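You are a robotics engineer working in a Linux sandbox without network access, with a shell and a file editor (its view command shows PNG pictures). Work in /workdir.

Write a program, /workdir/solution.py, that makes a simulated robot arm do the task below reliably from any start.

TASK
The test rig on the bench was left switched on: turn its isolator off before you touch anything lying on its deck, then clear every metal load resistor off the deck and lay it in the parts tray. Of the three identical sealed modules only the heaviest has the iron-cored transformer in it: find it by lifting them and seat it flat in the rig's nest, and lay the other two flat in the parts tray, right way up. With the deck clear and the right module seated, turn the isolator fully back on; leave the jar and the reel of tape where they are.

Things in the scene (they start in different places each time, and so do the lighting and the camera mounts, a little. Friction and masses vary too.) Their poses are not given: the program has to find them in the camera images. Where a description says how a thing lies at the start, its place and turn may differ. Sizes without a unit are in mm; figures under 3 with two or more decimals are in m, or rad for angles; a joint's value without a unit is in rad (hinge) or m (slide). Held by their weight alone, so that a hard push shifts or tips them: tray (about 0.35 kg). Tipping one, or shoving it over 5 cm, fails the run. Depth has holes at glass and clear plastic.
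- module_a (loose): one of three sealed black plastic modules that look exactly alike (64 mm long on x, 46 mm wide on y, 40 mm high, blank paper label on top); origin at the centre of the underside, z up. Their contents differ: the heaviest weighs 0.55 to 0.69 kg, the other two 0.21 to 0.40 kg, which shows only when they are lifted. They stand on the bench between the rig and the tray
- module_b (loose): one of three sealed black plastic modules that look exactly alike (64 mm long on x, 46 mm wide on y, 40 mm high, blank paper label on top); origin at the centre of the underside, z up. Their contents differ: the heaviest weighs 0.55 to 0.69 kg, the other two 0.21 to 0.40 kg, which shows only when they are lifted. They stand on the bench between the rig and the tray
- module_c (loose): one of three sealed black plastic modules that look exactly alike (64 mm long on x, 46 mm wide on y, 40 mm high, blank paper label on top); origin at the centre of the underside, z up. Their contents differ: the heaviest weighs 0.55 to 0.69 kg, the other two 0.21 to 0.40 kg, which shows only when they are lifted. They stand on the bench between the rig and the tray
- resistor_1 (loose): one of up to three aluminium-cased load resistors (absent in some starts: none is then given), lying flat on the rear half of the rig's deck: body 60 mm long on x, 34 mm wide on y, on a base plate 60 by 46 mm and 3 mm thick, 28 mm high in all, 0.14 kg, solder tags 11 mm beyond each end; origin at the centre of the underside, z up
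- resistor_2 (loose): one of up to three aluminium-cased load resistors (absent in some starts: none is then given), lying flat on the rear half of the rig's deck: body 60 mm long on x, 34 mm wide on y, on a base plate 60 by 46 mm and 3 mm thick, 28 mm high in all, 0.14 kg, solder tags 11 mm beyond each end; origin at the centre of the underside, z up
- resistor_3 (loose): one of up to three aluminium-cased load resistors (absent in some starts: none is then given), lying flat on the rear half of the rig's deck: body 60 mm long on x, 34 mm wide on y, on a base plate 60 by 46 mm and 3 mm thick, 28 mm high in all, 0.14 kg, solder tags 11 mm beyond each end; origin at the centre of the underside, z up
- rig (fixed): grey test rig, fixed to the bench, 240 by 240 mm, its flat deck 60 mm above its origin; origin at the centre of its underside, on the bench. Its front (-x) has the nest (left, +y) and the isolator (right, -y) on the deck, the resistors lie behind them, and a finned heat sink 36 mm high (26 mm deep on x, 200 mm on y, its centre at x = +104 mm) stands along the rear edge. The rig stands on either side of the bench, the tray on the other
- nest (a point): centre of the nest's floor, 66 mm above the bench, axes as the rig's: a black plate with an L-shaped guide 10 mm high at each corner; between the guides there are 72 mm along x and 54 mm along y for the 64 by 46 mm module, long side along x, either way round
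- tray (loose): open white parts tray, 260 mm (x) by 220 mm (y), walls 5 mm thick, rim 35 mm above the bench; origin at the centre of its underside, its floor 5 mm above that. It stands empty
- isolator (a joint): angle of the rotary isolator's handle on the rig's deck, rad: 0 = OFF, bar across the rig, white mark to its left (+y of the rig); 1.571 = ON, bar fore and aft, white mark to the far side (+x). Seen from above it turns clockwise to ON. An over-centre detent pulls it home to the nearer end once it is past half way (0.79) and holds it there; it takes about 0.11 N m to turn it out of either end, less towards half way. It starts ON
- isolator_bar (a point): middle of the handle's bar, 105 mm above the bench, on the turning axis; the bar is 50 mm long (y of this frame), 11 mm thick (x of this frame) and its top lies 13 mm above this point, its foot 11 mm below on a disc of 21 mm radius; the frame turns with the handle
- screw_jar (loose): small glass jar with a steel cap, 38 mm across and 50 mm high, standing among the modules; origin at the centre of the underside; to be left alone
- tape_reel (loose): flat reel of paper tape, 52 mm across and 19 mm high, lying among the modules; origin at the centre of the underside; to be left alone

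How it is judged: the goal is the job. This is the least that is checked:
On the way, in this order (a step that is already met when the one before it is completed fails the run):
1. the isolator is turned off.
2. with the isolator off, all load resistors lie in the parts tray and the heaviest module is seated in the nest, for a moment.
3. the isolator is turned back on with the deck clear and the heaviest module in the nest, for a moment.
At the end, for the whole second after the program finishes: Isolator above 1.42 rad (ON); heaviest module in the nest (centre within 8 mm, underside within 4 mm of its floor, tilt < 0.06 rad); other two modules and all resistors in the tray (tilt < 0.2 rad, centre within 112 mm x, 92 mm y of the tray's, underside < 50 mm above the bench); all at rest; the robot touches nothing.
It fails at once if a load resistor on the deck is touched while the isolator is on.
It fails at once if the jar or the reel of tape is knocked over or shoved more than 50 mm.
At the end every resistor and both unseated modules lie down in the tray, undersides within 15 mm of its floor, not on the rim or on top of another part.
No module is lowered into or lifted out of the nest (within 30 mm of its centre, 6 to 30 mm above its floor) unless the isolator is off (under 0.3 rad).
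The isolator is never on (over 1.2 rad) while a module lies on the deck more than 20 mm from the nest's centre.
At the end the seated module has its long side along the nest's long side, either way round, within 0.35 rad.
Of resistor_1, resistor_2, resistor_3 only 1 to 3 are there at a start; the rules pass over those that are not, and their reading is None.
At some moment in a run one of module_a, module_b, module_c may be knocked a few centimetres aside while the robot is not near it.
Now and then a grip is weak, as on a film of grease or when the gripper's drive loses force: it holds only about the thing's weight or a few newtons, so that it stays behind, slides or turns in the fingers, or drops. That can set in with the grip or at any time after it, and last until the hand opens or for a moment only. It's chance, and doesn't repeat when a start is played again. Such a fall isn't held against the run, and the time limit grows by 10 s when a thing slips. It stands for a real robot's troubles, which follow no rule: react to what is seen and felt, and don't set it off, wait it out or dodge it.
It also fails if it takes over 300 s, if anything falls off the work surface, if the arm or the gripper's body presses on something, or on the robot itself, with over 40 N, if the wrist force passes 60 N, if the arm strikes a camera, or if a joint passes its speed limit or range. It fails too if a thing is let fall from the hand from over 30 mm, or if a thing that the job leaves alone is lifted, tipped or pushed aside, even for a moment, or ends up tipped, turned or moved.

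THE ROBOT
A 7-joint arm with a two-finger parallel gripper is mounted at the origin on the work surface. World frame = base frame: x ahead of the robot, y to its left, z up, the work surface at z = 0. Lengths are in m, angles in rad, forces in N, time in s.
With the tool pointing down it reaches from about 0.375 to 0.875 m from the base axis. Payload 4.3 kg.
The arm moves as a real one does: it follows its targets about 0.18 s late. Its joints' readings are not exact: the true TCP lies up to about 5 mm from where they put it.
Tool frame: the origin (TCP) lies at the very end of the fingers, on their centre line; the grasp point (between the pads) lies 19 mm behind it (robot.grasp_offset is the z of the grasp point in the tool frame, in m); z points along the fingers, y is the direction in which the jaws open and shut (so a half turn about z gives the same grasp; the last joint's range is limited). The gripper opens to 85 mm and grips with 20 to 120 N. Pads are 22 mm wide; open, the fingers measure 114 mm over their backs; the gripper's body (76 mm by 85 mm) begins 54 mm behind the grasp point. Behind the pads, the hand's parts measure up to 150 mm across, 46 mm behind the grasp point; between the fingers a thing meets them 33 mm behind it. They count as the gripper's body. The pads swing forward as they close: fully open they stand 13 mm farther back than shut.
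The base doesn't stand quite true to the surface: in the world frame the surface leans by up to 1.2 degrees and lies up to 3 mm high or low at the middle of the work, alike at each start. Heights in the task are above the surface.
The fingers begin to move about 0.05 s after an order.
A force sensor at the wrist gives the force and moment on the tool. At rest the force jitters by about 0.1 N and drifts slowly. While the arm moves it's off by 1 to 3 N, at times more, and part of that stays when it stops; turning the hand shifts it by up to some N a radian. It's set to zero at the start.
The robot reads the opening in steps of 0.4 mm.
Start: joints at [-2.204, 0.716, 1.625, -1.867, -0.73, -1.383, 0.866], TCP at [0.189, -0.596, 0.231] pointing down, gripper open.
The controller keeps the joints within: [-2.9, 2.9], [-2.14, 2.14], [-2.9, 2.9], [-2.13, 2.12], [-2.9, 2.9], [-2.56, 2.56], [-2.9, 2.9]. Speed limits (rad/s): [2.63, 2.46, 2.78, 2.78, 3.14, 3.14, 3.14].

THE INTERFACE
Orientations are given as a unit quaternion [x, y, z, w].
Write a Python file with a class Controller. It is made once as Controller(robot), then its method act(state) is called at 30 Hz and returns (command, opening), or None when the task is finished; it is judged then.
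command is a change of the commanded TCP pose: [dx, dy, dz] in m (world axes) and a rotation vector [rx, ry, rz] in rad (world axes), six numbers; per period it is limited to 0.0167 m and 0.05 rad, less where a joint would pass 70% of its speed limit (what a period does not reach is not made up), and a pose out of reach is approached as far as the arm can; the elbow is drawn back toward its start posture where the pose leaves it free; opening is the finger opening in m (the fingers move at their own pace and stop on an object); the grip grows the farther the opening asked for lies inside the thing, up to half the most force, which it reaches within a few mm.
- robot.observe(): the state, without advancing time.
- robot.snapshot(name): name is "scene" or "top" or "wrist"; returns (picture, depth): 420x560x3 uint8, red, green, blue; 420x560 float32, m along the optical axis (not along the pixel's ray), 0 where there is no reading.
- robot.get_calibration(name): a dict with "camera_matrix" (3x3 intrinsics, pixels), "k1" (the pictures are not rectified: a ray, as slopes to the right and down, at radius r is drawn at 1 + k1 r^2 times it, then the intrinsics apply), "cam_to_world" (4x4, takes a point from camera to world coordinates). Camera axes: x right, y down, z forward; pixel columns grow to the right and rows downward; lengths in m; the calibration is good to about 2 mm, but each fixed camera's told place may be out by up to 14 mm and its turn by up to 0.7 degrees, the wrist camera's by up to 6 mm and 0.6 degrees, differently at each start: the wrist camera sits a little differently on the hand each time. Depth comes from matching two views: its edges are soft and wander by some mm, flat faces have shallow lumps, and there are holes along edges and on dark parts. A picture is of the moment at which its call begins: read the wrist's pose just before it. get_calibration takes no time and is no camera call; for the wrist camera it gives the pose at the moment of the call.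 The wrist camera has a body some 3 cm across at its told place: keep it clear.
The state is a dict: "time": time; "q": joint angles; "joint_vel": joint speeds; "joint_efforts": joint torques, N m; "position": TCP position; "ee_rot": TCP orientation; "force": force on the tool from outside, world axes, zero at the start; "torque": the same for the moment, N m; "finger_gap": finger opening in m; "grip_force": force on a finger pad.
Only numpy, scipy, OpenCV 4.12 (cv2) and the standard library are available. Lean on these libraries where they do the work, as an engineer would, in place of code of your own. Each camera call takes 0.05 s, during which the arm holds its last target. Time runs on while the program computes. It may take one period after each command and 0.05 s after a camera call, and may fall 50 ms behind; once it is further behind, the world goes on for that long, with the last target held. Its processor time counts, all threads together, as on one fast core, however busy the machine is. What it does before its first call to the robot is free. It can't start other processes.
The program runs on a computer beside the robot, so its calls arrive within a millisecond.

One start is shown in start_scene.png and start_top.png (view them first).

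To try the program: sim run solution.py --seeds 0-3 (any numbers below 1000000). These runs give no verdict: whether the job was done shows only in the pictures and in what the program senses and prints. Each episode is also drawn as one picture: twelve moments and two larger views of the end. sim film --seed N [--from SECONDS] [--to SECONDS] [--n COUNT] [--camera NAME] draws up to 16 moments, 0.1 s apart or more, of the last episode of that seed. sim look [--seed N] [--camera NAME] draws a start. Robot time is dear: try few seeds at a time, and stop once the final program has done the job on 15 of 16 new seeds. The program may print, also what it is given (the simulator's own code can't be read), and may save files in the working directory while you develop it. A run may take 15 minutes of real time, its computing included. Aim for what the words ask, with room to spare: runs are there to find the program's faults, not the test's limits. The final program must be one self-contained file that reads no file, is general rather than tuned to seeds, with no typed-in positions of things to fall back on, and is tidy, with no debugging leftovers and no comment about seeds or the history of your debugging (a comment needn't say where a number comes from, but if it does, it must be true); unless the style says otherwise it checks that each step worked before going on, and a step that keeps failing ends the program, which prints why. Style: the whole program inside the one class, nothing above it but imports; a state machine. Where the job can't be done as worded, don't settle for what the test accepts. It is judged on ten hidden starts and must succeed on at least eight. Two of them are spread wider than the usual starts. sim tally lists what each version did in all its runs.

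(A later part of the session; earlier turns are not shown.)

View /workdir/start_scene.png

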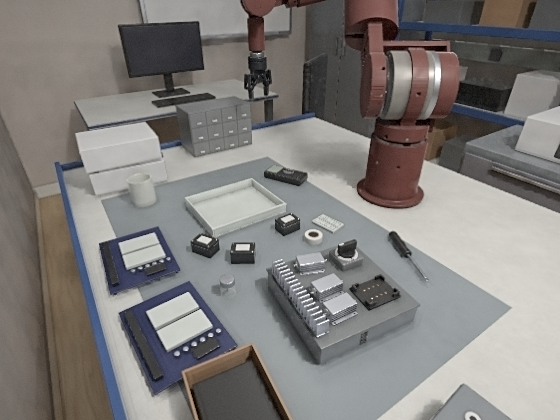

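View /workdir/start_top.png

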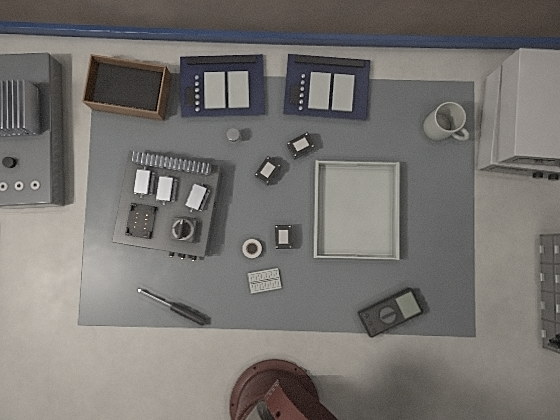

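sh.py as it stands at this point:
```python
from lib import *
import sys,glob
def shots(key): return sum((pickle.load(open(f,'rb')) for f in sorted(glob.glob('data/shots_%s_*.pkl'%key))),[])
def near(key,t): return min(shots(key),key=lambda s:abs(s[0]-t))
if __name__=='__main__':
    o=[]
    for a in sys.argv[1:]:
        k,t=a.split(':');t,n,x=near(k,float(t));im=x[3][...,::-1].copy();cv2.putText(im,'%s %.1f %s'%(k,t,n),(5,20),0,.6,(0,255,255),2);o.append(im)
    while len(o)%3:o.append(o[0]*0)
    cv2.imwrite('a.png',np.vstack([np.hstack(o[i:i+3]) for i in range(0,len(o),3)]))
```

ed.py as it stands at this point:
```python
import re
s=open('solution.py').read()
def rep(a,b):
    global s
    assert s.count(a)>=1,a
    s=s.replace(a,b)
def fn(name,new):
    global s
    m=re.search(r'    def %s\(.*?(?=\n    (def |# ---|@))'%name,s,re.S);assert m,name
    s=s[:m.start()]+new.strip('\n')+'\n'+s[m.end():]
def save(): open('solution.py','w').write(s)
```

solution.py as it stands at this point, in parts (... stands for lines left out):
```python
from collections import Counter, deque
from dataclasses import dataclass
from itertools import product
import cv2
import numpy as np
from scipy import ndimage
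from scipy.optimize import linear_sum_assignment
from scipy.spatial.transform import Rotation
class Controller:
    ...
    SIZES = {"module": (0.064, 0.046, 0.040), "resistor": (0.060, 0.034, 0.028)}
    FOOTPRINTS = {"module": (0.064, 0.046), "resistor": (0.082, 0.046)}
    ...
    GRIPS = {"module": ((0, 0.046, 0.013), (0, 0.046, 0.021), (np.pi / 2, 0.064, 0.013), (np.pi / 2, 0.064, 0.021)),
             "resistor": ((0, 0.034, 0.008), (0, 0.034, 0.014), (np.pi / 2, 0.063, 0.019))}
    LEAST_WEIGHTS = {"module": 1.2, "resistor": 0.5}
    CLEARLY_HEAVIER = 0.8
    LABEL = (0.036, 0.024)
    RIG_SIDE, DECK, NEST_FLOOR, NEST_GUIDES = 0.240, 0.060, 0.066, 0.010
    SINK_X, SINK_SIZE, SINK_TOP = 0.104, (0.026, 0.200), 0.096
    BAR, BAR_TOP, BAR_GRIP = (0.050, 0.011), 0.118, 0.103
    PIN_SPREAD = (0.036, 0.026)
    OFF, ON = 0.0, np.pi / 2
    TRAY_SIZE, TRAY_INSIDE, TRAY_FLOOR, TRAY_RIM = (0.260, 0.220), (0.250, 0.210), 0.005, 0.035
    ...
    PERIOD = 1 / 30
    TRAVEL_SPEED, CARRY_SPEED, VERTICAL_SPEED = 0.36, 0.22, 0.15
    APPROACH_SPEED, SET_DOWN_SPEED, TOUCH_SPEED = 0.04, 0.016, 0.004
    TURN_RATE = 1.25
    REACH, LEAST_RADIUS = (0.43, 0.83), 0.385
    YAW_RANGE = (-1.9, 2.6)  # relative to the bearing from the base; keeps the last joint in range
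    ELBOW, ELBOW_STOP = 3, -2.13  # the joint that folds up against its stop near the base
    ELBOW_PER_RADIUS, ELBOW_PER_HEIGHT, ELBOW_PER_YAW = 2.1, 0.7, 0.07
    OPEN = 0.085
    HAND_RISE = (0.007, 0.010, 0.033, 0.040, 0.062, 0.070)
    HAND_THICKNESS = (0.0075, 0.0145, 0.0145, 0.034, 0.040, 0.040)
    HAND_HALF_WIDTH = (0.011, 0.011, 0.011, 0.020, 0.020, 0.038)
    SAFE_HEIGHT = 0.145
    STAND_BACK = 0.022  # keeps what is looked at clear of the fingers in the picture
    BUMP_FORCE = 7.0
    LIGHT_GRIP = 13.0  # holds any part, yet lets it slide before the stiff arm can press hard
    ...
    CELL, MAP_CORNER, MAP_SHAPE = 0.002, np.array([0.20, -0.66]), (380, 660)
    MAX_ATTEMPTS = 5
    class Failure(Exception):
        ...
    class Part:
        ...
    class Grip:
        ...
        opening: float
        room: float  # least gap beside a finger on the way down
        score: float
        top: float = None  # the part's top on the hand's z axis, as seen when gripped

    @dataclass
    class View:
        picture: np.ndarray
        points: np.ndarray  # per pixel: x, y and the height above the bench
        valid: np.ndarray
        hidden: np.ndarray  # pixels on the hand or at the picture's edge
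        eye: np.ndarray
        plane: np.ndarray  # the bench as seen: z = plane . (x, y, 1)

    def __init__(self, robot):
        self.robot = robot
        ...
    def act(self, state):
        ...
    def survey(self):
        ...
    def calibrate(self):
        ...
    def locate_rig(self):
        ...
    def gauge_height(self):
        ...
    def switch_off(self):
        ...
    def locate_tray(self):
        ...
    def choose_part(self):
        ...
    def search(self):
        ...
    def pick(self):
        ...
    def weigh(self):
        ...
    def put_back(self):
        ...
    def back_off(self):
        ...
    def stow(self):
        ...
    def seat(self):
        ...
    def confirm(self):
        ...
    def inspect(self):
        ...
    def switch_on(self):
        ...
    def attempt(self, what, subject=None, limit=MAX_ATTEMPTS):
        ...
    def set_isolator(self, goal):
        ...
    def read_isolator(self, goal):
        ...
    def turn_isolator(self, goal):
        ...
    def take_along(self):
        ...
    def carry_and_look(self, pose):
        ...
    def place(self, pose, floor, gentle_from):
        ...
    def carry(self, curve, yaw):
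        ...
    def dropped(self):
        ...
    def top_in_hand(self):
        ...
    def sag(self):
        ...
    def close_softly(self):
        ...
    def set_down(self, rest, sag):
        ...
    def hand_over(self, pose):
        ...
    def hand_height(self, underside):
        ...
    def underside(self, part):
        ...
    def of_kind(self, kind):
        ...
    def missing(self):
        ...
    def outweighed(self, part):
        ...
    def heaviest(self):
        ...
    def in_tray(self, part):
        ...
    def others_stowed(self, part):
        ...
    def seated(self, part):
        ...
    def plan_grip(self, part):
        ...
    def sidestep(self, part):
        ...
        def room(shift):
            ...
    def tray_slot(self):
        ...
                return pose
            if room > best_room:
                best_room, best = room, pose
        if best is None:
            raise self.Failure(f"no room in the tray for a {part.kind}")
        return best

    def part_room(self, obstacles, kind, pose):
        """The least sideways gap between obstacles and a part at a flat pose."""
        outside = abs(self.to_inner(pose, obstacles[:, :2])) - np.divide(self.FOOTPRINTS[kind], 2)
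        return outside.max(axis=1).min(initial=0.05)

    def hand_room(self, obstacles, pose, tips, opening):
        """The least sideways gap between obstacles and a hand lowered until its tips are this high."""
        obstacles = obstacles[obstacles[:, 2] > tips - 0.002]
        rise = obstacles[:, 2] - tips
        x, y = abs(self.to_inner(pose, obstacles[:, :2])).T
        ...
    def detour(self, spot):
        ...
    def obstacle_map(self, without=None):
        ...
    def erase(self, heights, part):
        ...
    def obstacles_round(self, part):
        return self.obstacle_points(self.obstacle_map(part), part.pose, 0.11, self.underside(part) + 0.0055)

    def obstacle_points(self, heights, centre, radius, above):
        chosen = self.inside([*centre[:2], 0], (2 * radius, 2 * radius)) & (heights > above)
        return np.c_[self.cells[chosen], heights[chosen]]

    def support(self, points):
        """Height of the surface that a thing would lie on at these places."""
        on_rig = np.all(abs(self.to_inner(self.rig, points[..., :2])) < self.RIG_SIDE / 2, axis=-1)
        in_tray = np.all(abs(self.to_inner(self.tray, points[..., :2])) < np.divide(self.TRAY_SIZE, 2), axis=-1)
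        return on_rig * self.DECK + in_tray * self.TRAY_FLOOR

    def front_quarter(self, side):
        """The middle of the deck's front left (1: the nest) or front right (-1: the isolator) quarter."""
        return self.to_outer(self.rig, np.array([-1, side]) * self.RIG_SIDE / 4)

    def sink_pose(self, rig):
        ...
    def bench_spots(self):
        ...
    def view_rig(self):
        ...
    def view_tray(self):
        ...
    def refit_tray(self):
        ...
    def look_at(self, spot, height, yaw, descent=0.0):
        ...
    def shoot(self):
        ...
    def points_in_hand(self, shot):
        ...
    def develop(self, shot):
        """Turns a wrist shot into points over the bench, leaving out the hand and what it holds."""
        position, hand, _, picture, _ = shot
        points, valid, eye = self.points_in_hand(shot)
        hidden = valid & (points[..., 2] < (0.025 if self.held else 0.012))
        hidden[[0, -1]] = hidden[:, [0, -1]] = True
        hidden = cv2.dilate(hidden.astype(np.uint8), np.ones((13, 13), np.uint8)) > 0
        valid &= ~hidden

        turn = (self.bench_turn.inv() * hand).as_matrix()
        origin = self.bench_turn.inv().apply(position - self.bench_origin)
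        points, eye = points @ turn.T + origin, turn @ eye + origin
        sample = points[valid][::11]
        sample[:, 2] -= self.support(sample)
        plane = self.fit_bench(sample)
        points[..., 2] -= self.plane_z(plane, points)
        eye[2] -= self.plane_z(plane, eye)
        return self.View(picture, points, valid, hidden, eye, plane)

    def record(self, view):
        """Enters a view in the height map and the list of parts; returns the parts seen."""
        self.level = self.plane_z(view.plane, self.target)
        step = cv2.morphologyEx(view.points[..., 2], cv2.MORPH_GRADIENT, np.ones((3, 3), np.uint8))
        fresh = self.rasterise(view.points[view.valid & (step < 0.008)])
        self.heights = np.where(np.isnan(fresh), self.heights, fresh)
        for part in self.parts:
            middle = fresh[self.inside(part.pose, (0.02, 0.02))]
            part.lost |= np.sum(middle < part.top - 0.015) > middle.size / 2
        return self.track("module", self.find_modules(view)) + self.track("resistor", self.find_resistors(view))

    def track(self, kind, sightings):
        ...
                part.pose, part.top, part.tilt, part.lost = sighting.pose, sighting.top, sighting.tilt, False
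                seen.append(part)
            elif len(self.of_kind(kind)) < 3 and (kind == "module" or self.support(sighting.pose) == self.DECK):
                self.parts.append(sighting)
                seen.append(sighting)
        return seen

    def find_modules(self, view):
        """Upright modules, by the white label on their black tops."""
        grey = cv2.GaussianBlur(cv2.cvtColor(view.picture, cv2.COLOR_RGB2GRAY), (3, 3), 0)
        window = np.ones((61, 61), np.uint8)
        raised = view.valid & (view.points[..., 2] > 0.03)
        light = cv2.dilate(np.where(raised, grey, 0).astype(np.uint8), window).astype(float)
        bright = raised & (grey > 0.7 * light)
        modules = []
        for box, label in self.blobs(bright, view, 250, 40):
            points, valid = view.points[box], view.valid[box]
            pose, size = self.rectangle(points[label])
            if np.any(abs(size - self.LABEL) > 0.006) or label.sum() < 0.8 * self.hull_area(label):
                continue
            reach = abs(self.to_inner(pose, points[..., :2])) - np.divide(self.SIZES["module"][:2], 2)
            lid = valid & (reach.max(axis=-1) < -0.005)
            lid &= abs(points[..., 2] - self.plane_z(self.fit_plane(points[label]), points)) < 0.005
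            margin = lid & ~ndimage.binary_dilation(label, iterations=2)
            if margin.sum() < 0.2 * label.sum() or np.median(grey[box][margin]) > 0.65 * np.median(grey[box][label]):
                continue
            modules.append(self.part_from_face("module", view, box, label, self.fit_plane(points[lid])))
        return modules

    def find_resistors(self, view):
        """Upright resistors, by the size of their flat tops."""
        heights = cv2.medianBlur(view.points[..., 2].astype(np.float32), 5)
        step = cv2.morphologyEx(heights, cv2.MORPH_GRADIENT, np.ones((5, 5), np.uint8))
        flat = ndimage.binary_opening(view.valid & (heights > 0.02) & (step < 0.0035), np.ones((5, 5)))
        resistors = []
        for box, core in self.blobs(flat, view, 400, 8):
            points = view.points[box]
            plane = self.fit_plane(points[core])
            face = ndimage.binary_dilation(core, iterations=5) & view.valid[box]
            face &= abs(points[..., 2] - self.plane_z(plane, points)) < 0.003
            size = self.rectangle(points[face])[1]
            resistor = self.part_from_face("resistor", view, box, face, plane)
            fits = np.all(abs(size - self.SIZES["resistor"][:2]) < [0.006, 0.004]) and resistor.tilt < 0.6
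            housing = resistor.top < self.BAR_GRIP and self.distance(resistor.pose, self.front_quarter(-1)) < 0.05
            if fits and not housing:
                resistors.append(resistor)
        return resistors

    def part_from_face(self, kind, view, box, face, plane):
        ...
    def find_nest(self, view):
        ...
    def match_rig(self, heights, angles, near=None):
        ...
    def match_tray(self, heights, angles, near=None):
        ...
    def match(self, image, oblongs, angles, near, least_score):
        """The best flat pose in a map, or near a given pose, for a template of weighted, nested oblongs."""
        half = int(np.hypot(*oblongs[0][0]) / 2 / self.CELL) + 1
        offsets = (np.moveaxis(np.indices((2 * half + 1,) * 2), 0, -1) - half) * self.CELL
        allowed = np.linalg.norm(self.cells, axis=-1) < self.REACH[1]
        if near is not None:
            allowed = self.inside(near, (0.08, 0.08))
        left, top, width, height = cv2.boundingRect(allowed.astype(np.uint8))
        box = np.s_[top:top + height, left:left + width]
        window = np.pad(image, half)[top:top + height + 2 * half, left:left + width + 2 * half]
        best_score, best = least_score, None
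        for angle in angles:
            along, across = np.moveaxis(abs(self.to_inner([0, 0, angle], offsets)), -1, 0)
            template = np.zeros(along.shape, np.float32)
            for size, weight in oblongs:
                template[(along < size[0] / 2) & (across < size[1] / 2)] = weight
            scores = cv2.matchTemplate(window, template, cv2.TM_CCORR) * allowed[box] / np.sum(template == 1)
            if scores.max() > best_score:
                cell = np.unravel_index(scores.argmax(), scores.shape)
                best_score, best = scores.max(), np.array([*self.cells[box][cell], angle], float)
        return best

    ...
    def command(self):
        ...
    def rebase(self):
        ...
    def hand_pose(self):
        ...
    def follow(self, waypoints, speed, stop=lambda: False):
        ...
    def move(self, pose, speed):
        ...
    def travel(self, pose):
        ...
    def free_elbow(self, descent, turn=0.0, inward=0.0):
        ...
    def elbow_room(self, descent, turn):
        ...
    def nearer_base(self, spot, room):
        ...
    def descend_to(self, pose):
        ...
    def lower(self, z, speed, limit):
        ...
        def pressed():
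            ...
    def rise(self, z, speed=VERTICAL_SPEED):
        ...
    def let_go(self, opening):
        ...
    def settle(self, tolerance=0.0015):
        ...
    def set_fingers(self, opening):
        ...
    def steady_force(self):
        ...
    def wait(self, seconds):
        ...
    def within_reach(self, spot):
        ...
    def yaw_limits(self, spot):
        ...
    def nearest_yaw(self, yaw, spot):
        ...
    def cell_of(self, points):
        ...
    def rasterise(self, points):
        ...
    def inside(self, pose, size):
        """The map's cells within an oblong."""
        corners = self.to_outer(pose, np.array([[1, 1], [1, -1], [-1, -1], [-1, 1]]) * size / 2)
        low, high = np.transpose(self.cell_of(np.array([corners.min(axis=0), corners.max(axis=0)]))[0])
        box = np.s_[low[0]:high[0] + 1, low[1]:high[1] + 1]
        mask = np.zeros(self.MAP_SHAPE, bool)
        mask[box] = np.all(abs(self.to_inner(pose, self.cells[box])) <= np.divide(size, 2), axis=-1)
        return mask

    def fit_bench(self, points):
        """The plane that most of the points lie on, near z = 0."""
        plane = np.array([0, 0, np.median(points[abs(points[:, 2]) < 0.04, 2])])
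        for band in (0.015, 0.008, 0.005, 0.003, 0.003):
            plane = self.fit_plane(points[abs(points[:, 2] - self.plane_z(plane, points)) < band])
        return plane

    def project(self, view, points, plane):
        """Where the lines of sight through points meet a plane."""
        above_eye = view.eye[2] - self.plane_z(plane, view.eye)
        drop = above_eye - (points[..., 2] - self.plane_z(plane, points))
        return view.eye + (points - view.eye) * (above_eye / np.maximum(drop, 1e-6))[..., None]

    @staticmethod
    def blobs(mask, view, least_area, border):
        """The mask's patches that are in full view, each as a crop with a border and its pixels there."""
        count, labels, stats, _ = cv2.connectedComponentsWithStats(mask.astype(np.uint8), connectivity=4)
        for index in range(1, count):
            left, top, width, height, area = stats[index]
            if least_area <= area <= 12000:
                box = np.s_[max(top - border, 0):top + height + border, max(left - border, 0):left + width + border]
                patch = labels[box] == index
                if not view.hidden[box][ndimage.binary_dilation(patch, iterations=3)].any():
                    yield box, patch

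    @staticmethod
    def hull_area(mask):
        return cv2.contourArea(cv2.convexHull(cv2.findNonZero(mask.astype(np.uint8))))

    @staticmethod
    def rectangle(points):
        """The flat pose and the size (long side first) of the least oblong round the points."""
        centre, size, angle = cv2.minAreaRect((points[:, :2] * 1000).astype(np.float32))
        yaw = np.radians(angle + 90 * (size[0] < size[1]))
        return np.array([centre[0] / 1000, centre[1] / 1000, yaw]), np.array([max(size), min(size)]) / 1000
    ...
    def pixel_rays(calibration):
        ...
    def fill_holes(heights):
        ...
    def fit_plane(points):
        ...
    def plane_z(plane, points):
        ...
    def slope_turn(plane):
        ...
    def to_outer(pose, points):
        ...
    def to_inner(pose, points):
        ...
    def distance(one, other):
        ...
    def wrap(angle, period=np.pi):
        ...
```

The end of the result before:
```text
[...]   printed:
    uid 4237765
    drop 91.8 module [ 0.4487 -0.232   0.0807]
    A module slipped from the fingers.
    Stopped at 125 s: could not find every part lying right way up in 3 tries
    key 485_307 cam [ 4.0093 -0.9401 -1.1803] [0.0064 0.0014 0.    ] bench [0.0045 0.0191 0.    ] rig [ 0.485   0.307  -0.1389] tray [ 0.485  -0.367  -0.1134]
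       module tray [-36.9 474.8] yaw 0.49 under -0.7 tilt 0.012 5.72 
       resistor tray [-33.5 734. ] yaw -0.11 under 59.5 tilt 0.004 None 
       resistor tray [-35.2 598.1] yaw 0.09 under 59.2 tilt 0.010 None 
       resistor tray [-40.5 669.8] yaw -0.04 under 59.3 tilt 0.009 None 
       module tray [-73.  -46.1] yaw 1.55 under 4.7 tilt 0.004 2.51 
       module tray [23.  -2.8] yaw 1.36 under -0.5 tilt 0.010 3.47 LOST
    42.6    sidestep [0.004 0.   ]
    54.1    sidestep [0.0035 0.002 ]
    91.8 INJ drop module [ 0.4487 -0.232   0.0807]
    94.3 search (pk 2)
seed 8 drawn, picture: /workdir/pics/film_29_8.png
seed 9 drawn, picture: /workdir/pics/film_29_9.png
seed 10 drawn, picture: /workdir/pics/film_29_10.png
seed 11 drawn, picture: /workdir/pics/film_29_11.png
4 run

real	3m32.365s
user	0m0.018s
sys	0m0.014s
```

```bash
cd /workdir; python3 sh.py 495_328:83 495_328:85 521_-277:188 521_-277:190 485_307:94 485_307:96 521_-277:114.5 521_-277:147 527_291:129.5
```

View /workdir/a.png

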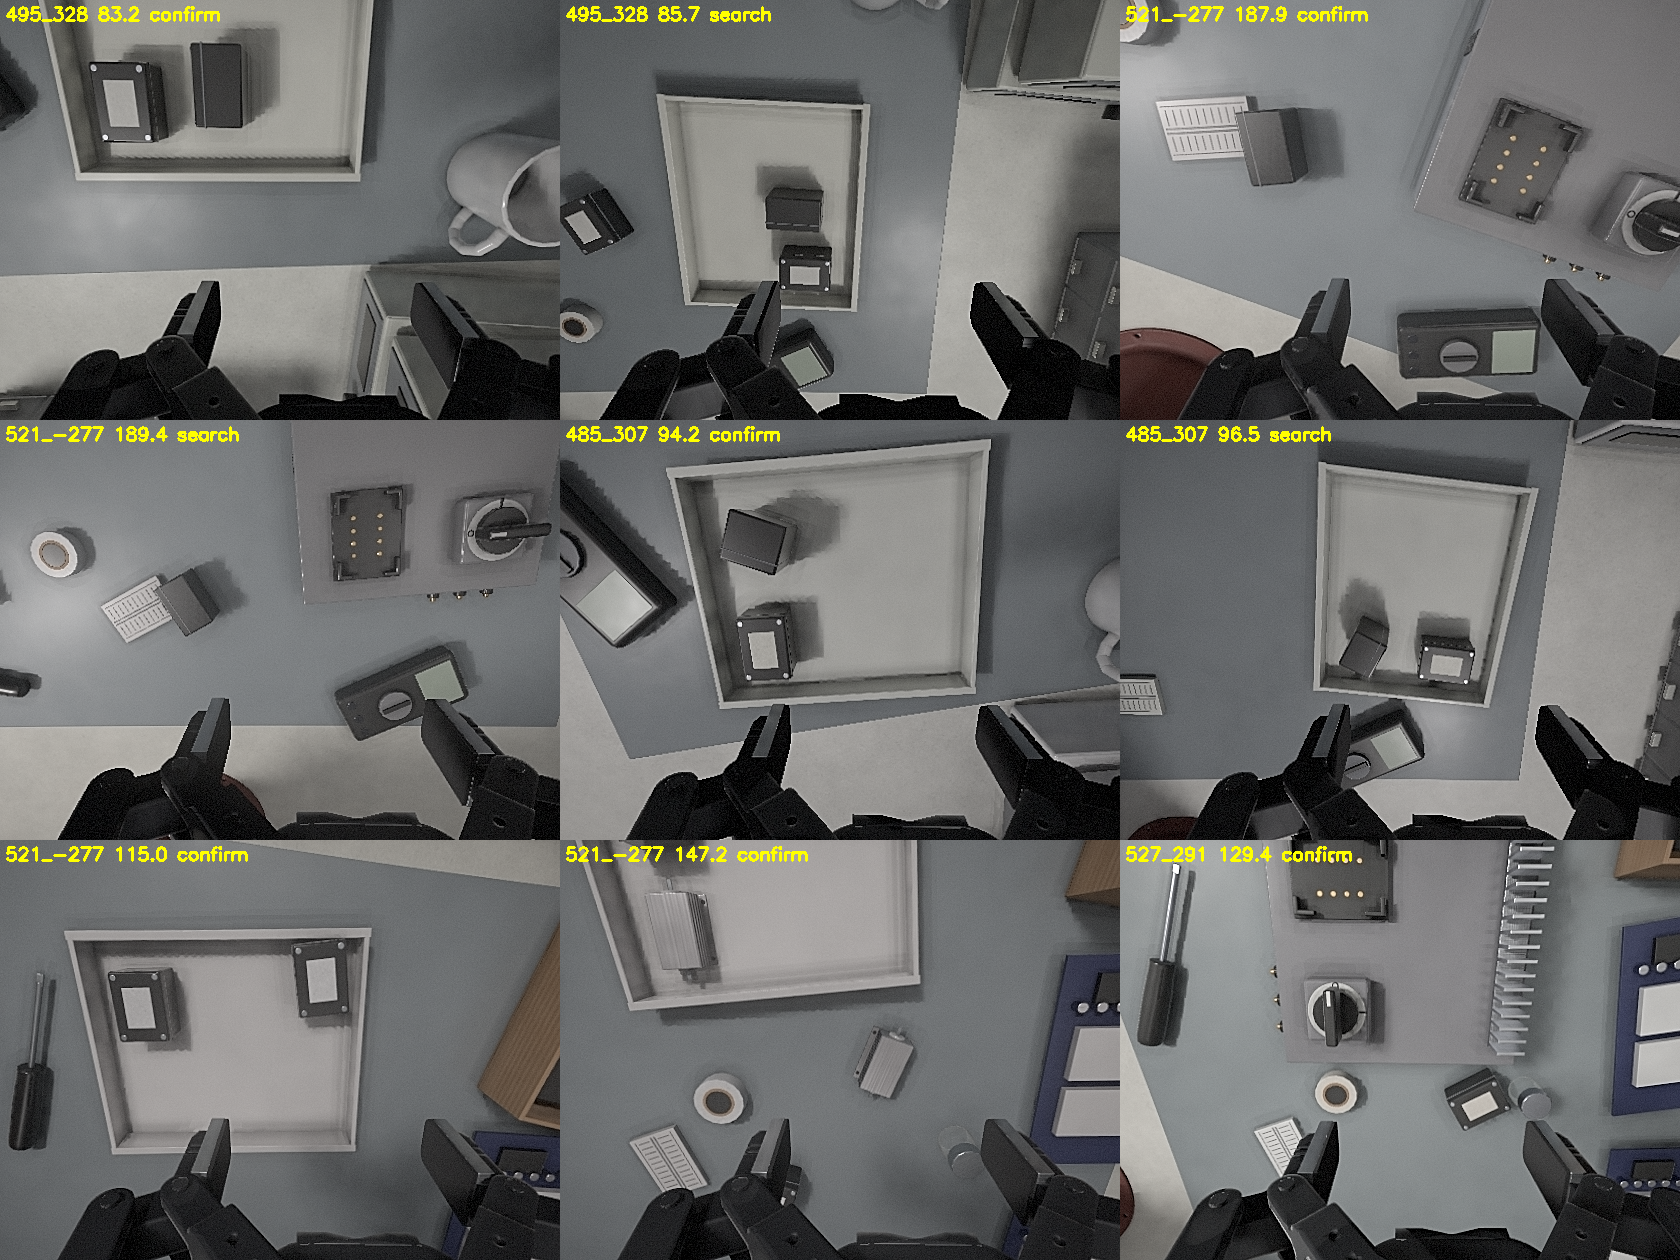

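```bash
cd /workdir; head -42 data/log_521_-277.txt | cut -c1-130; python3 sh.py 521_-277:48 521_-277:51.8 521_-277:54 521_-277:57 521_-277:75.4 521_-277:78; cp a.png b.png;  rm data/run_* data/shots_*; sim run dev.py --seeds 12-15
```

View /workdir/b.png

```text
0.0 survey (pk 0)
0.0 calibrate (pk 0)
6.3 locate_rig (pk 3)
8.9 gauge_height (pk 3)
12.2    iso True 1.547931952831914 [ 0.4674 -0.3423]
14.9    slow settle 1.8 [ 0.4674 -0.3423  0.1292  0.0891] [0.2346 0.1218 0.0921 0.071 ] [-1.22  0.55  0.94 -1.97 -0.56 -0.92 -0.07
18.2    touch 9.8 mm above goal v=0.004 grip 3 
23.9 switch_off (pk 19)
25.1    iso True 0.03375875428768382 [ 0.4668 -0.3411]
25.1 locate_tray (pk 3)
31.8 pick (pk 3)
36.9    slow settle 1.4 [ 0.6048 -0.0266  0.1497  1.5185] [-0.3165 -1.9294 -0.849  -2.1559] [-0.88  0.69  1.36 -1.97 -0.75 -1.15 -
41.8 weigh (pk 4) 0 module [ 0.6061 -0.0056 -0.0303] 0.0395 0.01 None [0.0 0.000 0.013 0.062 sc 0.0080]
43.0    hand 0.3 0.0 grip 12 
44.3    hand 0.6 0.0 grip 64 
44.3    hand 0.6 0.0 grip 64 
44.3 put_back (pk 14) 0 module [ 0.6061 -0.0056 -0.0303] 0.0395 0.01 3.89 
46.9    touch 3.0 mm above goal v=0.004 grip 18 
46.9 back_off (pk 5)
47.8 pick (pk 25)
51.8 search (pk 3)
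57.6 pick (pk 4)
64.5 weigh (pk 4) 3 module [0.5012 0.0031 1.2888] 0.0396 0.01 None [0.0 0.007 0.013 0.062 sc 0.0070]
65.8    hand 0.3 0.0 grip 17 
65.8    sidestep [-0.008  0.   ]
67.2    hand 0.4 0.0 grip 65 
67.2    hand 0.4 0.0 grip 65 
67.2 put_back (pk 9) 3 module [0.5012 0.0031 1.2888] 0.0396 0.01 5.93 
69.8    touch 2.9 mm above goal v=0.004 grip 19 
69.8 back_off (pk 16)
70.7 pick (pk 33)
75.4 search (pk 4)
81.3 pick (pk 4)
86.8 weigh (pk 3) 4 module [ 0.6068  0.1117 -0.0063] 0.0396 0.01 None [0.0 -0.007 0.013 0.062 sc 0.0070]
88.0    hand 0.4 0.0 grip 17 
89.4    hand 0.5 0.0 grip 64 
89.4 stow (pk 6) 4 module [ 0.6068  0.1117 -0.0063] 0.0396 0.01 2.45 
93.2    slow settle 1.4 [0.4085 0.3324 0.0742 1.7017] [-0.1597  1.7305  2.1027  4.2939] [ 0.22  0.54  0.73 -2.12 -0.56 -0.68 -0.38
94.2    hand 0.5 0.0 grip 64 
96.2    slow settle 1.3 [0.4001 0.3932 0.0221 1.7104] [ 0.489  -0.4829 -0.5112 -0.5417] [ 0.36  0.68  0.67 -2.04 -0.68 -0.65 -0.23
98.0    touch 3.1 mm above goal v=0.004 grip 18 
98.3 confirm (pk 18)
seed 12: ran (169.66 s, 0.81 s of it while the program computed)
  peaks (forces smoothed over 0.04 s; joint_speed as a share of its limit): {'wrist_N': 22.08, 'joint_speed': 0.72}
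  printed:
    uid 4350834
    Done at 168 s. Module weights in N: 6.4, 2.6, 3.6
    key 503_-310 cam [-2.793  -0.8232  2.9111] [-0.0056  0.0014 -0.    ] bench [0.0026 0.0113 0.    ] rig [ 0.503  -0.311  -0.0962] tray [ 0.493   0.317  -0.1134]
       module nest [-0.6  0.2] yaw 0.00 under 65.9 tilt 0.003 6.42 
       resistor tray [-74.  -49.6] yaw -1.56 under 4.7 tilt 0.012 1.57 
       module tray [-74.6  48.7] yaw 1.57 under 4.8 tilt 0.007 2.63 
       module tray [74.7 47.1] yaw 1.57 under 4.6 tilt 0.012 3.57 
    39.1    sidestep [0.004 0.   ]
    50.4    sidestep [0.0035 0.002 ]
    65.7    sidestep [0.004 0.   ]
    77.6    sidestep [0.004 0.   ]
    116.1    sidestep [0.002  0.0035]
    162.9    ELBOW at stop switch_on [ 0.4378 -0.3637  0.1003  1.5328]
seed 13: ran (214.88 s, 1.27 s of it while the program computed)
  peaks (forces smoothed over 0.04 s; joint_speed as a share of its limit): {'wrist_N': 22.99, 'joint_speed': 0.73}
  printed:
    uid 4560965
    Done at 213 s. Module weights in N: 6.4, 2.6, 3.9
    key 488_-275 cam [ 0.0323 -2.9555  3.1685] [ 0.0042 -0.0057  0.    ] bench [0.0023 0.0115 0.    ] rig [ 0.489  -0.275  -0.0694] tray [ 0.413   0.291  -0.1396]
       module nest [-1.3 -0.3] yaw -0.00 under 65.6 tilt 0.007 6.4 
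       resistor tray [  2.4 -49.7] yaw -1.56 under 4.3 tilt 0.006 1.45 
       resistor tray [-72.8 -48.5] yaw -1.55 under 4.6 tilt 0.020 1.69 
       resistor tray [ 74.8 -49.7] yaw 1.54 under 4.3 tilt 0.019 1.52 
       module tray [-72.6  49.4] yaw -1.51 under 4.9 tilt 0.013 2.62 
       module tray [75.6 46.4] yaw 1.56 under 4.6 tilt 0.002 3.94 
    51.5    sidestep [0.0035 0.002 ]
    61.2 search (pk 3)
    103.9    sidestep [0.0035 0.002 ]
    125.6    sidestep [ 0.0035 -0.002 ]
    145.7    sidestep [ 0.0035 -0.002 ]
    165.1    sidestep [-0.004  0.   ]
seed 14: ran (202.2 s, 1.18 s of it while the program computed)
  peaks (forces smoothed over 0.04 s; joint_speed as a share of its limit): {'wrist_N': 53.53, 'joint_speed': 0.73}
  printed:
    uid 4509456
    Done at 201 s. Module weights in N: 3.7, 2.7, 6.4
    key 517_-294 cam [ 3.0302 -2.675  -1.4661] [-0.005  -0.0025 -0.    ] bench [0.0015 0.0111 0.    ] rig [ 0.517  -0.295   0.1078] tray [0.563  0.217  0.0611]
       module tray [-101.9   74. ] yaw 1.54 under 5.3 tilt 0.019 3.74 
       resistor tray [-74.2 -46.6] yaw -1.56 under 4.7 tilt 0.021 1.5 
       resistor tray [  0.7 -45.2] yaw 1.55 under 4.4 tilt 0.048 1.46 
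       resistor tray [ 74.7 -48. ] yaw 1.55 under 4.6 tilt 0.007 1.58 
       module tray [75.1 44.6] yaw -1.57 under 5.0 tilt 0.003 2.68 
       module nest [0.3 1.6] yaw -0.01 under 66.4 tilt 0.003 6.38 
    74.1    ELBOW at stop pick [ 0.2563 -0.2862  0.0293 -1.1033]
    74.1    touch 19.8 mm above goal v=0.006 grip 8 EARLY
    74.9 pick (pk 54)
    78.3 search (pk 2)
    113.5    sidestep [-0.008  0.   ]
    132.9    sidestep [0.004 0.   ]
    153.1    sidestep [-0.004  0.   ]
seed 15: ran (186.21 s, 0.86 s of it while the program computed)
  peaks (forces smoothed over 0.04 s; joint_speed as a share of its limit): {'wrist_N': 20.32, 'joint_speed': 0.72}
  printed:
    uid 4329420
    A module does not hang firm and free in the fingers: taking it anew.
    Done at 185 s. Module weights in N: 5.6, 2.3, 3.7
    key 514_321 cam [-2.7497  4.3817  3.4989] [-0.0062  0.0088 -0.    ] bench [0.0047 0.0199 0.    ] rig [ 0.515   0.321  -0.1354] tray [ 0.485  -0.419  -0.0436]
       resistor tray [-71.7  48.3] yaw -1.57 under 4.9 tilt 0.015 1.78 
       module nest [ 0.3 -0.4] yaw 0.01 under 65.7 tilt 0.004 5.63 
       module tray [-72.5 -47.4] yaw -1.56 under 4.9 tilt 0.010 2.27 
       module tray [ 74.8 -48.1] yaw -1.52 under 4.7 tilt 0.012 3.73 
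    43.9 weigh (pk 3) 1 module [ 0.4734 -0.1324  1.2682] 0.0394 0.01 None [1.6 0.000 0.021 0.080 sc 0.0029]
    45.1    sidestep [0.0035 0.002 ]
    46.5    hand 5.8 0.0 grip 76 NOT FIRM
    46.5    hand 5.9 0.0 grip 76 NOT FIRM
    49.9 search (pk 3)
    93.8    sidestep [0.0035 0.002 ]
    118.7 search (pk 3)
    129.6    sidestep [ 0.002  -0.0035]
seed 12 drawn, picture: /workdir/pics/film_33_12.png
seed 13 drawn, picture: /workdir/pics/film_33_13.png
seed 14 drawn, picture: /workdir/pics/film_33_14.png
seed 15 drawn, picture: /workdir/pics/film_33_15.png
4 run
```

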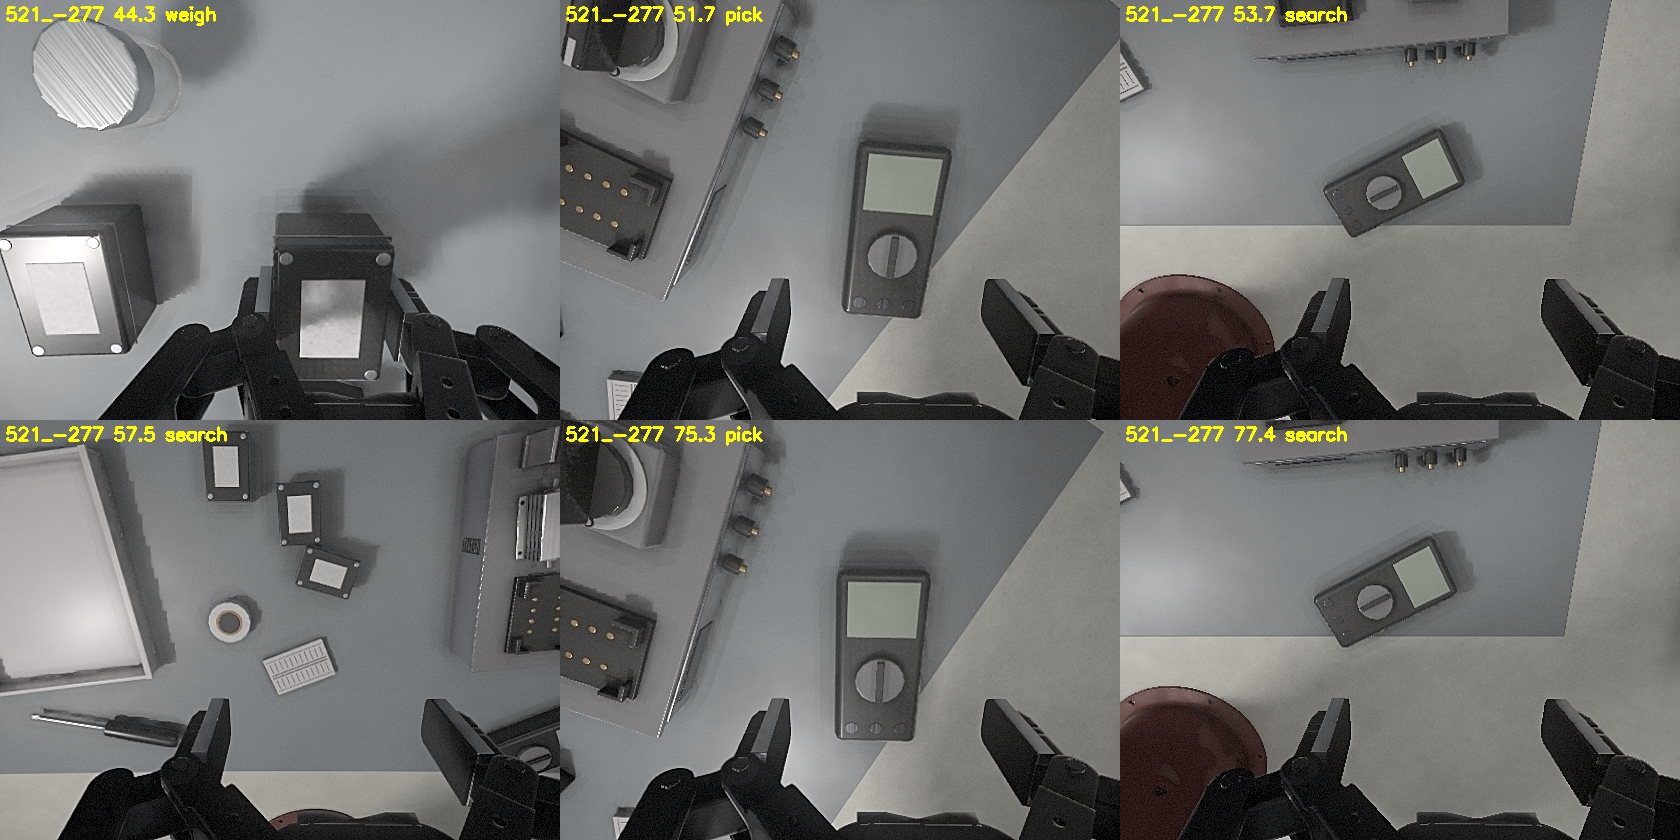

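```bash
cd /workdir; python3 - <<'E'
from ed import *
rep("""        return self.track("module", self.find_modules(view)) + self.track("resistor", self.find_resistors(view))
""","""        sightings = self.find_labels(view)
        sightings += [face for face in self.find_faces(view)
                      if all(self.distance(face.pose, other.pose) > 0.025 for other in sightings)]
        return [part for kind in self.SIZES
                for part in self.track(kind, [sighting for sighting in sightings if sighting.kind == kind])]
""")
fn('find_modules','''
    def find_labels(self, view):
        """Upright modules, by the white label on their black tops; this tells apart ones that touch."""
        raised = view.valid & (view.points[..., 2] > 0.03)
        light = cv2.dilate(np.where(raised, view.grey, 0), np.ones((61, 61), np.uint8))
        modules = []
        for box, label in self.blobs(raised & (view.grey > 0.7 * light), view, 250, 60):
            points = view.points[box]
            pose = self.rectangle(points[label])[0]
            lid = view.valid[box] & (self.outside(pose, self.SIZES["module"][:2], points) < -0.005)
            lid &= abs(points[..., 2] - self.plane_z(self.fit_plane(points[label]), points)) < 0.005
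            if lid.sum() > label.sum():
                module = self.part_from_face("module", view, box, label, self.fit_plane(points[lid]), self.LABEL)
                if module and self.labelled(module, view, box):
                    modules.append(module)
        return modules
''')
fn('find_resistors','''
    def find_faces(self, view):
        """Upright resistors and modules, by the size of their flat tops."""
        heights = cv2.medianBlur(view.points[..., 2].astype(np.float32), 5)
        step = cv2.morphologyEx(heights, cv2.MORPH_GRADIENT, np.ones((5, 5), np.uint8))
        flat = ndimage.binary_opening(view.valid & (heights > 0.02) & (step < 0.0035), np.ones((5, 5)))
        parts = []
        for box, core in self.blobs(flat, view, 400, 25):
            points = view.points[box]
            plane = self.fit_plane(points[core])
            face = ndimage.binary_dilation(core, iterations=5) & view.valid[box]
            face &= abs(points[..., 2] - self.plane_z(plane, points)) < 0.003
            for kind, size in self.SIZES.items():
                part = self.part_from_face(kind, view, box, face, plane, size[:2])
                if part and (kind == "resistor" or self.labelled(part, view, box)):
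                    parts.append(part)
        return parts

    def labelled(self, module, view, box):
        """Whether the middle of a module's top is much lighter than its margin."""
        points, grey = view.points[box], view.grey[box]
        top = view.valid[box] & (abs(points[..., 2] - module.top) < 0.015)
        beyond = self.outside(module.pose, self.LABEL, points)
        label, margin = grey[top & (beyond < -0.003)], grey[top & (beyond > 0.003) & (beyond < 0.009)]
        return min(label.size, margin.size) > 30 and np.percentile(margin, 25) < 0.65 * np.median(label)
''')
fn('part_from_face','''
    def part_from_face(self, kind, view, box, face, plane, size):
        """A part from an oblong of this size centred on its top, or None if the pixels are no such thing."""
        points = view.points[box]
        contours = cv2.findContours(face.astype(np.uint8), cv2.RETR_EXTERNAL, cv2.CHAIN_APPROX_NONE)[0]
        columns, rows = max(contours, key=len)[:, 0].T
        outline = self.project(view, points[rows, columns], plane)
        moments = cv2.moments((outline[:, :2] * 1000).astype(np.float32))
        found, tilt = self.rectangle(outline)[1], np.arctan(np.hypot(*plane[:2]))
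        shrunk = np.array(size) * np.cos(tilt)
        if tilt > 0.6 or np.any(found > np.add(size, 0.003)) or np.any(found < shrunk - 0.005) \\
                or moments["m00"] / 1e6 < 0.84 * found.prod():
            return None
        centre = np.array([moments["m10"], moments["m01"]]) / (1000 * moments["m00"])
        yaw = np.arctan2(2 * moments["mu11"], moments["mu20"] - moments["mu02"]) / 2
        top = self.plane_z(plane, centre)

        # A loose part stands its own height above what is round it; fixtures and clutter don't.
        length, width, height = self.SIZES[kind]
        beyond = self.outside([*centre, yaw], (length, width), points)
        around = points[view.valid[box] & (beyond > 0.004) & (beyond < 0.025), 2]
        if len(around) < 50 or top - np.percentile(around, 30) < height - 0.006 \\
                or np.mean(abs(around - top) < 0.008) > 0.4:
            return None
        middle = centre + plane[:2] * height / 2 * (tilt > 0.08)
        return self.Part(kind, np.array([*middle, yaw]), top, tilt)
''')
rep("""        picture: np.ndarray
""","""        picture: np.ndarray
        grey: np.ndarray
""")
rep("        return self.View(picture, points,","        grey = cv2.GaussianBlur(cv2.cvtColor(picture, cv2.COLOR_RGB2GRAY), (3, 3), 0)\n        return self.View(picture, grey, points,")
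rep("""    @staticmethod
    def hull_area(mask):
        return cv2.contourArea(cv2.convexHull(cv2.findNonZero(mask.astype(np.uint8))))

""","")
rep("""    def fit_bench(""","""    def outside(self, pose, size, points):
        \"\"\"How far points lie outside an oblong, seen from above; negative within it.\"\"\"
        along, across = np.moveaxis(abs(self.to_inner(pose, points[..., :2])) - np.divide(size, 2), -1, 0)
        return np.maximum(along, across)

    def fit_bench(""")
rep("np.all(abs(self.to_inner(pose, self.cells[box])) <= np.divide(size, 2), axis=-1)","self.outside(pose, size, self.cells[box]) <= 0")
fn('part_room','''
    def part_room(self, obstacles, kind, pose):
        """The least sideways gap between obstacles and a part at a flat pose."""
        return self.outside(pose, self.FOOTPRINTS[kind], obstacles).min(initial=0.05)
''')
fn('support','''
    def support(self, points):
        """Height of the surface that a thing would lie on at these places."""
        return (self.DECK * (self.outside(self.rig, (self.RIG_SIDE, self.RIG_SIDE), points) < 0)
                + self.TRAY_FLOOR * (self.outside(self.tray, self.TRAY_SIZE, points) < 0))
''')
rep("""            along, across = np.moveaxis(abs(self.to_inner([0, 0, angle], offsets)), -1, 0)
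            template = np.zeros(along.shape, np.float32)
            for size, weight in oblongs:
                template[(along < size[0] / 2) & (across < size[1] / 2)] = weight
""","""            template = np.zeros(offsets.shape[:2], np.float32)
            for size, weight in oblongs:
                template[self.outside([0, 0, angle], size, offsets) < 0] = weight
""")
save()
E
cat > replay.py <<'E'
import pickle,glob,sys,numpy as np
from solution import Controller
from sh import shots
class Rb:
    def __init__(s,c):s.c=c
    def get_calibration(s,n):return s.c[n]
def load(key):
    tr,cal,keep=pickle.load(open('data/run_%s.pkl'%key,'rb'));c=Controller(Rb(cal));c.__dict__.update(keep);return c
if __name__=='__main__':
  for key in sys.argv[1:]:
    c=load(key);print(key)
    for t,n,x in shots(key):
        if n in('weigh','put_back','stow','seat'):continue
        v=c.develop(x);f=lambda L:' '.join('%s(%.0f,%.0f,%.0f|%.2f)'%(p.kind[0],*p.pose[:2]*1e3,p.top*1e3,c.wrap(p.pose[2])) for p in sorted(L,key=lambda p:(p.kind,p.pose[1])))
        print(' %.0f %s L: %s  F: %s'%(t,n[:7],f(c.find_labels(v)),f(c.find_faces(v))))
E
python3 replay.py 517_-294 514_321 488_-275
```

```text
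517_-294
 3 calibra L: m(688,-135,40|-0.87) m(426,-68,40|0.43)  F: m(686,-137,39|-0.90) m(427,-71,40|0.38) r(550,-288,88|0.17) r(560,-219,88|0.04)
 6 calibra L:   F: 
 9 locate_ L: m(425,-68,39|0.43)  F: r(568,-360,88|-0.03) r(552,-287,88|0.19) r(562,-217,88|-0.03)
 12 gauge_h L:   F: 
 25 switch_ L:   F: r(567,-360,88|-0.02) r(550,-288,88|0.15)
 27 locate_ L: m(424,-68,40|0.42) m(648,-2,40|-0.93)  F: m(426,-67,40|0.45) m(647,-3,40|-0.91) r(561,-215,88|-0.02)
 29 locate_ L: m(684,-135,40|-0.86) m(422,-67,40|0.41) m(646,-2,40|-0.93)  F: m(686,-133,40|-0.96) m(426,-67,40|0.39) m(647,-2,40|-0.95) r(549,-285,88|0.19)
 31 locate_ L: m(421,-68,40|0.39) m(645,-3,40|-0.93)  F: m(644,-0,40|-0.92)
 33 pick L: m(645,-3,40|-0.92)  F: m(646,-4,40|-0.90)
 47 pick L: m(425,-70,40|0.42)  F: m(427,-69,40|0.40)
 64 confirm L: m(457,284,45|-1.52)  F: m(457,285,45|-1.53)
 69 pick L:   F: 
 78 pick L:   F: 
 80 search L:   F: 
 82 search L:   F: r(568,-360,88|-0.02) r(552,-288,88|0.15) r(560,-218,88|0.03)
 84 search L: m(648,-3,40|-0.93)  F: m(648,-3,40|-0.95) r(561,-215,88|0.01)
 85 search L: m(684,-135,39|-0.87) m(646,-2,40|-0.93) m(457,286,45|-1.53)  F: m(686,-134,39|-0.93) m(647,-2,40|-0.89) m(461,282,45|-1.48)
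 87 pick L: m(685,-136,40|-0.86)  F: m(685,-136,40|-0.87)
 107 confirm L: m(633,265,45|-1.52) m(455,284,45|-1.53)  F: m(634,265,45|-1.56) m(458,285,45|-1.57)
 110 pick L: m(648,-2,40|-0.94)  F: r(551,-286,88|0.18) r(560,-216,88|-0.01)
 126 confirm L: m(636,266,45|-1.52) m(458,284,45|-1.52)  F: m(634,263,45|-1.50) m(458,282,45|-1.54) r(493,164,33|-1.55)
 129 pick L:   F: r(568,-359,88|-0.03) r(551,-287,88|0.17)
 146 confirm L: m(644,-4,40|-0.93) m(634,265,45|-1.51)  F: m(643,-0,40|-0.90) m(633,266,45|1.56) r(491,166,33|-1.54) r(639,173,33|-1.52)
 149 pick L:   F: r(568,-361,88|-0.00)
 165 confirm L:   F: r(492,164,33|-1.54) r(566,170,32|-1.52) r(640,171,32|-1.51)
 168 pick L: m(646,-3,40|-0.92)  F: m(647,-4,40|-0.91)
 185 confirm L: m(457,-247,106|0.09)  F: m(459,-247,106|0.09)
 188 inspect L: m(635,266,45|-1.51) m(457,285,45|-1.54)  F: m(634,266,45|-1.48) m(458,284,45|-1.54) r(492,166,33|-1.50) r(566,172,32|-1.53) r(641,174,33|-1.53)
 190 inspect L: m(457,-245,107|0.11)  F: m(459,-246,107|0.10)
 193 switch_ L:   F: 
 201 switch_ L: m(457,-246,106|0.10)  F: m(458,-248,106|0.11)
514_321
 5 calibra L:   F: r(558,386,87|-0.06)
 8 calibra L:   F: r(556,388,88|-0.08)
 11 locate_ L:   F: r(559,387,87|-0.04)
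 16 gauge_h L:   F: 
 28 switch_ L:   F: 
 31 locate_ L: m(474,-131,39|1.29)  F: m(475,-129,39|1.21)
 32 locate_ L: m(473,-130,40|1.26) m(628,20,39|-0.72) m(705,129,39|0.74)  F: m(475,-129,40|1.27) m(630,20,39|-0.70) m(705,126,39|0.78)
 35 locate_ L: m(475,-134,40|1.24)  F: m(475,-137,40|1.29)
 39 pick L: m(473,-132,39|1.27)  F: m(475,-133,39|1.22)
 52 search L: m(691,-14,39|-0.72) m(704,129,39|0.73)  F: m(691,-14,39|-0.66) m(705,128,39|0.73)
 54 pick L: m(691,-14,39|-0.73)  F: m(692,-15,39|-0.72)
 65 pick L: m(702,129,39|0.72)  F: m(703,128,39|0.73)
 84 confirm L: m(411,-464,45|1.53)  F: m(410,-463,45|-1.57)
 89 pick L: m(478,-130,39|1.24)  F: m(478,-129,39|1.27)
 101 pick L: m(692,-13,39|-0.71)  F: m(691,-12,39|-0.71)
 119 confirm L: m(557,-471,45|1.39) m(410,-463,45|1.55)  F: m(557,-469,45|1.52) m(412,-462,45|1.54)
 121 search L: m(558,-471,45|1.53) m(411,-463,45|1.53)  F: m(559,-471,45|1.51) m(413,-463,45|-1.52)
 125 pick L:   F: r(560,387,88|-0.04)
 145 confirm L: m(411,-465,45|1.51)  F: m(411,-463,45|1.54) r(414,-367,32|1.49)
 149 pick L: m(482,-128,39|1.26)  F: m(482,-127,39|1.32)
 166 confirm L: m(466,383,106|-0.13)  F: m(467,383,106|-0.11)
 169 inspect L: m(558,-470,45|-1.57) m(411,-463,45|1.54)  F: m(557,-469,45|1.55) m(412,-463,45|1.47) r(415,-368,33|1.53)
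 173 inspect L: m(466,383,106|-0.14)  F: m(468,383,106|-0.18)
 177 switch_ L:   F: 
 185 switch_ L: m(468,383,106|-0.13)  F: m(468,380,106|-0.15)
488_-275
 3 calibra L: m(679,-68,39|-0.48)  F: m(676,-72,39|-0.47) r(519,-276,88|0.07) r(529,-208,87|-0.13)
 6 calibra L: m(467,-87,39|1.12)  F: m(466,-87,39|1.10) r(528,-206,87|-0.16)
 9 locate_ L: m(467,-87,39|1.13)  F: m(468,-89,39|1.14) r(537,-347,87|-0.07) r(521,-276,87|-0.02) r(530,-208,87|-0.20)
 12 gauge_h L:   F: 
 25 switch_ L:   F: r(536,-348,87|-0.09) r(519,-277,88|0.03)
 27 locate_ L: m(466,-85,39|1.11)  F: m(467,-83,39|1.09)
 29 locate_ L: m(465,-84,40|1.12) m(677,-66,39|-0.46) m(567,120,39|1.11)  F: m(468,-82,40|1.09) m(677,-65,39|-0.47) m(569,118,39|1.03) r(530,-203,87|-0.13)
 31 locate_ L:   F: 
 35 pick L: m(466,-87,40|1.15)  F: m(467,-86,40|1.11)
 47 pick L: m(677,-68,39|-0.47)  F: m(678,-68,39|-0.45)
 61 pick L:   F: 
 63 search L: m(477,-24,39|1.13) m(568,118,40|1.13)  F: m(478,-25,39|1.09) m(568,116,39|1.15) r(520,-274,88|0.04) r(529,-205,87|-0.15)
 67 pick L: m(477,-24,40|1.12)  F: m(477,-23,39|1.11)
 84 confirm L: m(348,349,45|1.45)  F: m(348,350,45|1.42)
 87 pick L: m(567,120,39|1.12)  F: m(565,120,39|1.10)
 100 pick L: m(681,-65,39|-0.48)  F: m(683,-65,39|-0.51)
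 119 confirm L: m(565,121,39|1.12) m(493,327,45|1.43) m(348,349,44|1.44)  F: m(564,124,39|1.12) m(493,328,44|1.41) m(350,350,44|1.45)
 122 pick L:   F: r(537,-346,87|-0.05) r(521,-275,87|0.06) r(530,-207,87|-0.17)
 138 confirm L: m(494,327,45|1.43) m(349,348,45|1.42)  F: m(492,326,45|1.42) m(349,349,45|1.46)
 141 pick L:   F: r(537,-347,87|-0.07) r(521,-277,88|0.05)
 158 confirm L: m(566,121,40|1.11) m(349,349,45|1.43)  F: m(565,123,40|1.13) m(494,326,45|1.39) r(481,230,32|1.42) r(336,251,32|1.40)
 161 pick L:   F: r(537,-349,87|-0.05)
 177 confirm L: m(494,326,45|1.42) m(349,348,45|1.46)  F: r(480,230,32|1.43) r(408,241,32|1.41) r(335,251,32|1.46)
 179 pick L: m(567,120,39|1.11)  F: m(567,121,39|1.06) r(483,228,32|1.43) r(410,239,32|1.44)
 196 confirm L: m(437,-217,106|-0.06)  F: m(439,-217,106|-0.08)
 199 inspect L: m(493,327,44|1.42) m(348,350,45|1.49)  F: m(494,328,44|1.40) r(480,231,32|1.40) r(408,241,32|1.44) r(334,253,33|1.45)
 202 inspect L: m(437,-217,106|-0.09)  F: m(439,-217,106|-0.08)
 206 switch_ L:   F: 
 213 switch_ L: m(437,-218,106|-0.07)  F: m(438,-219,106|-0.10)
```

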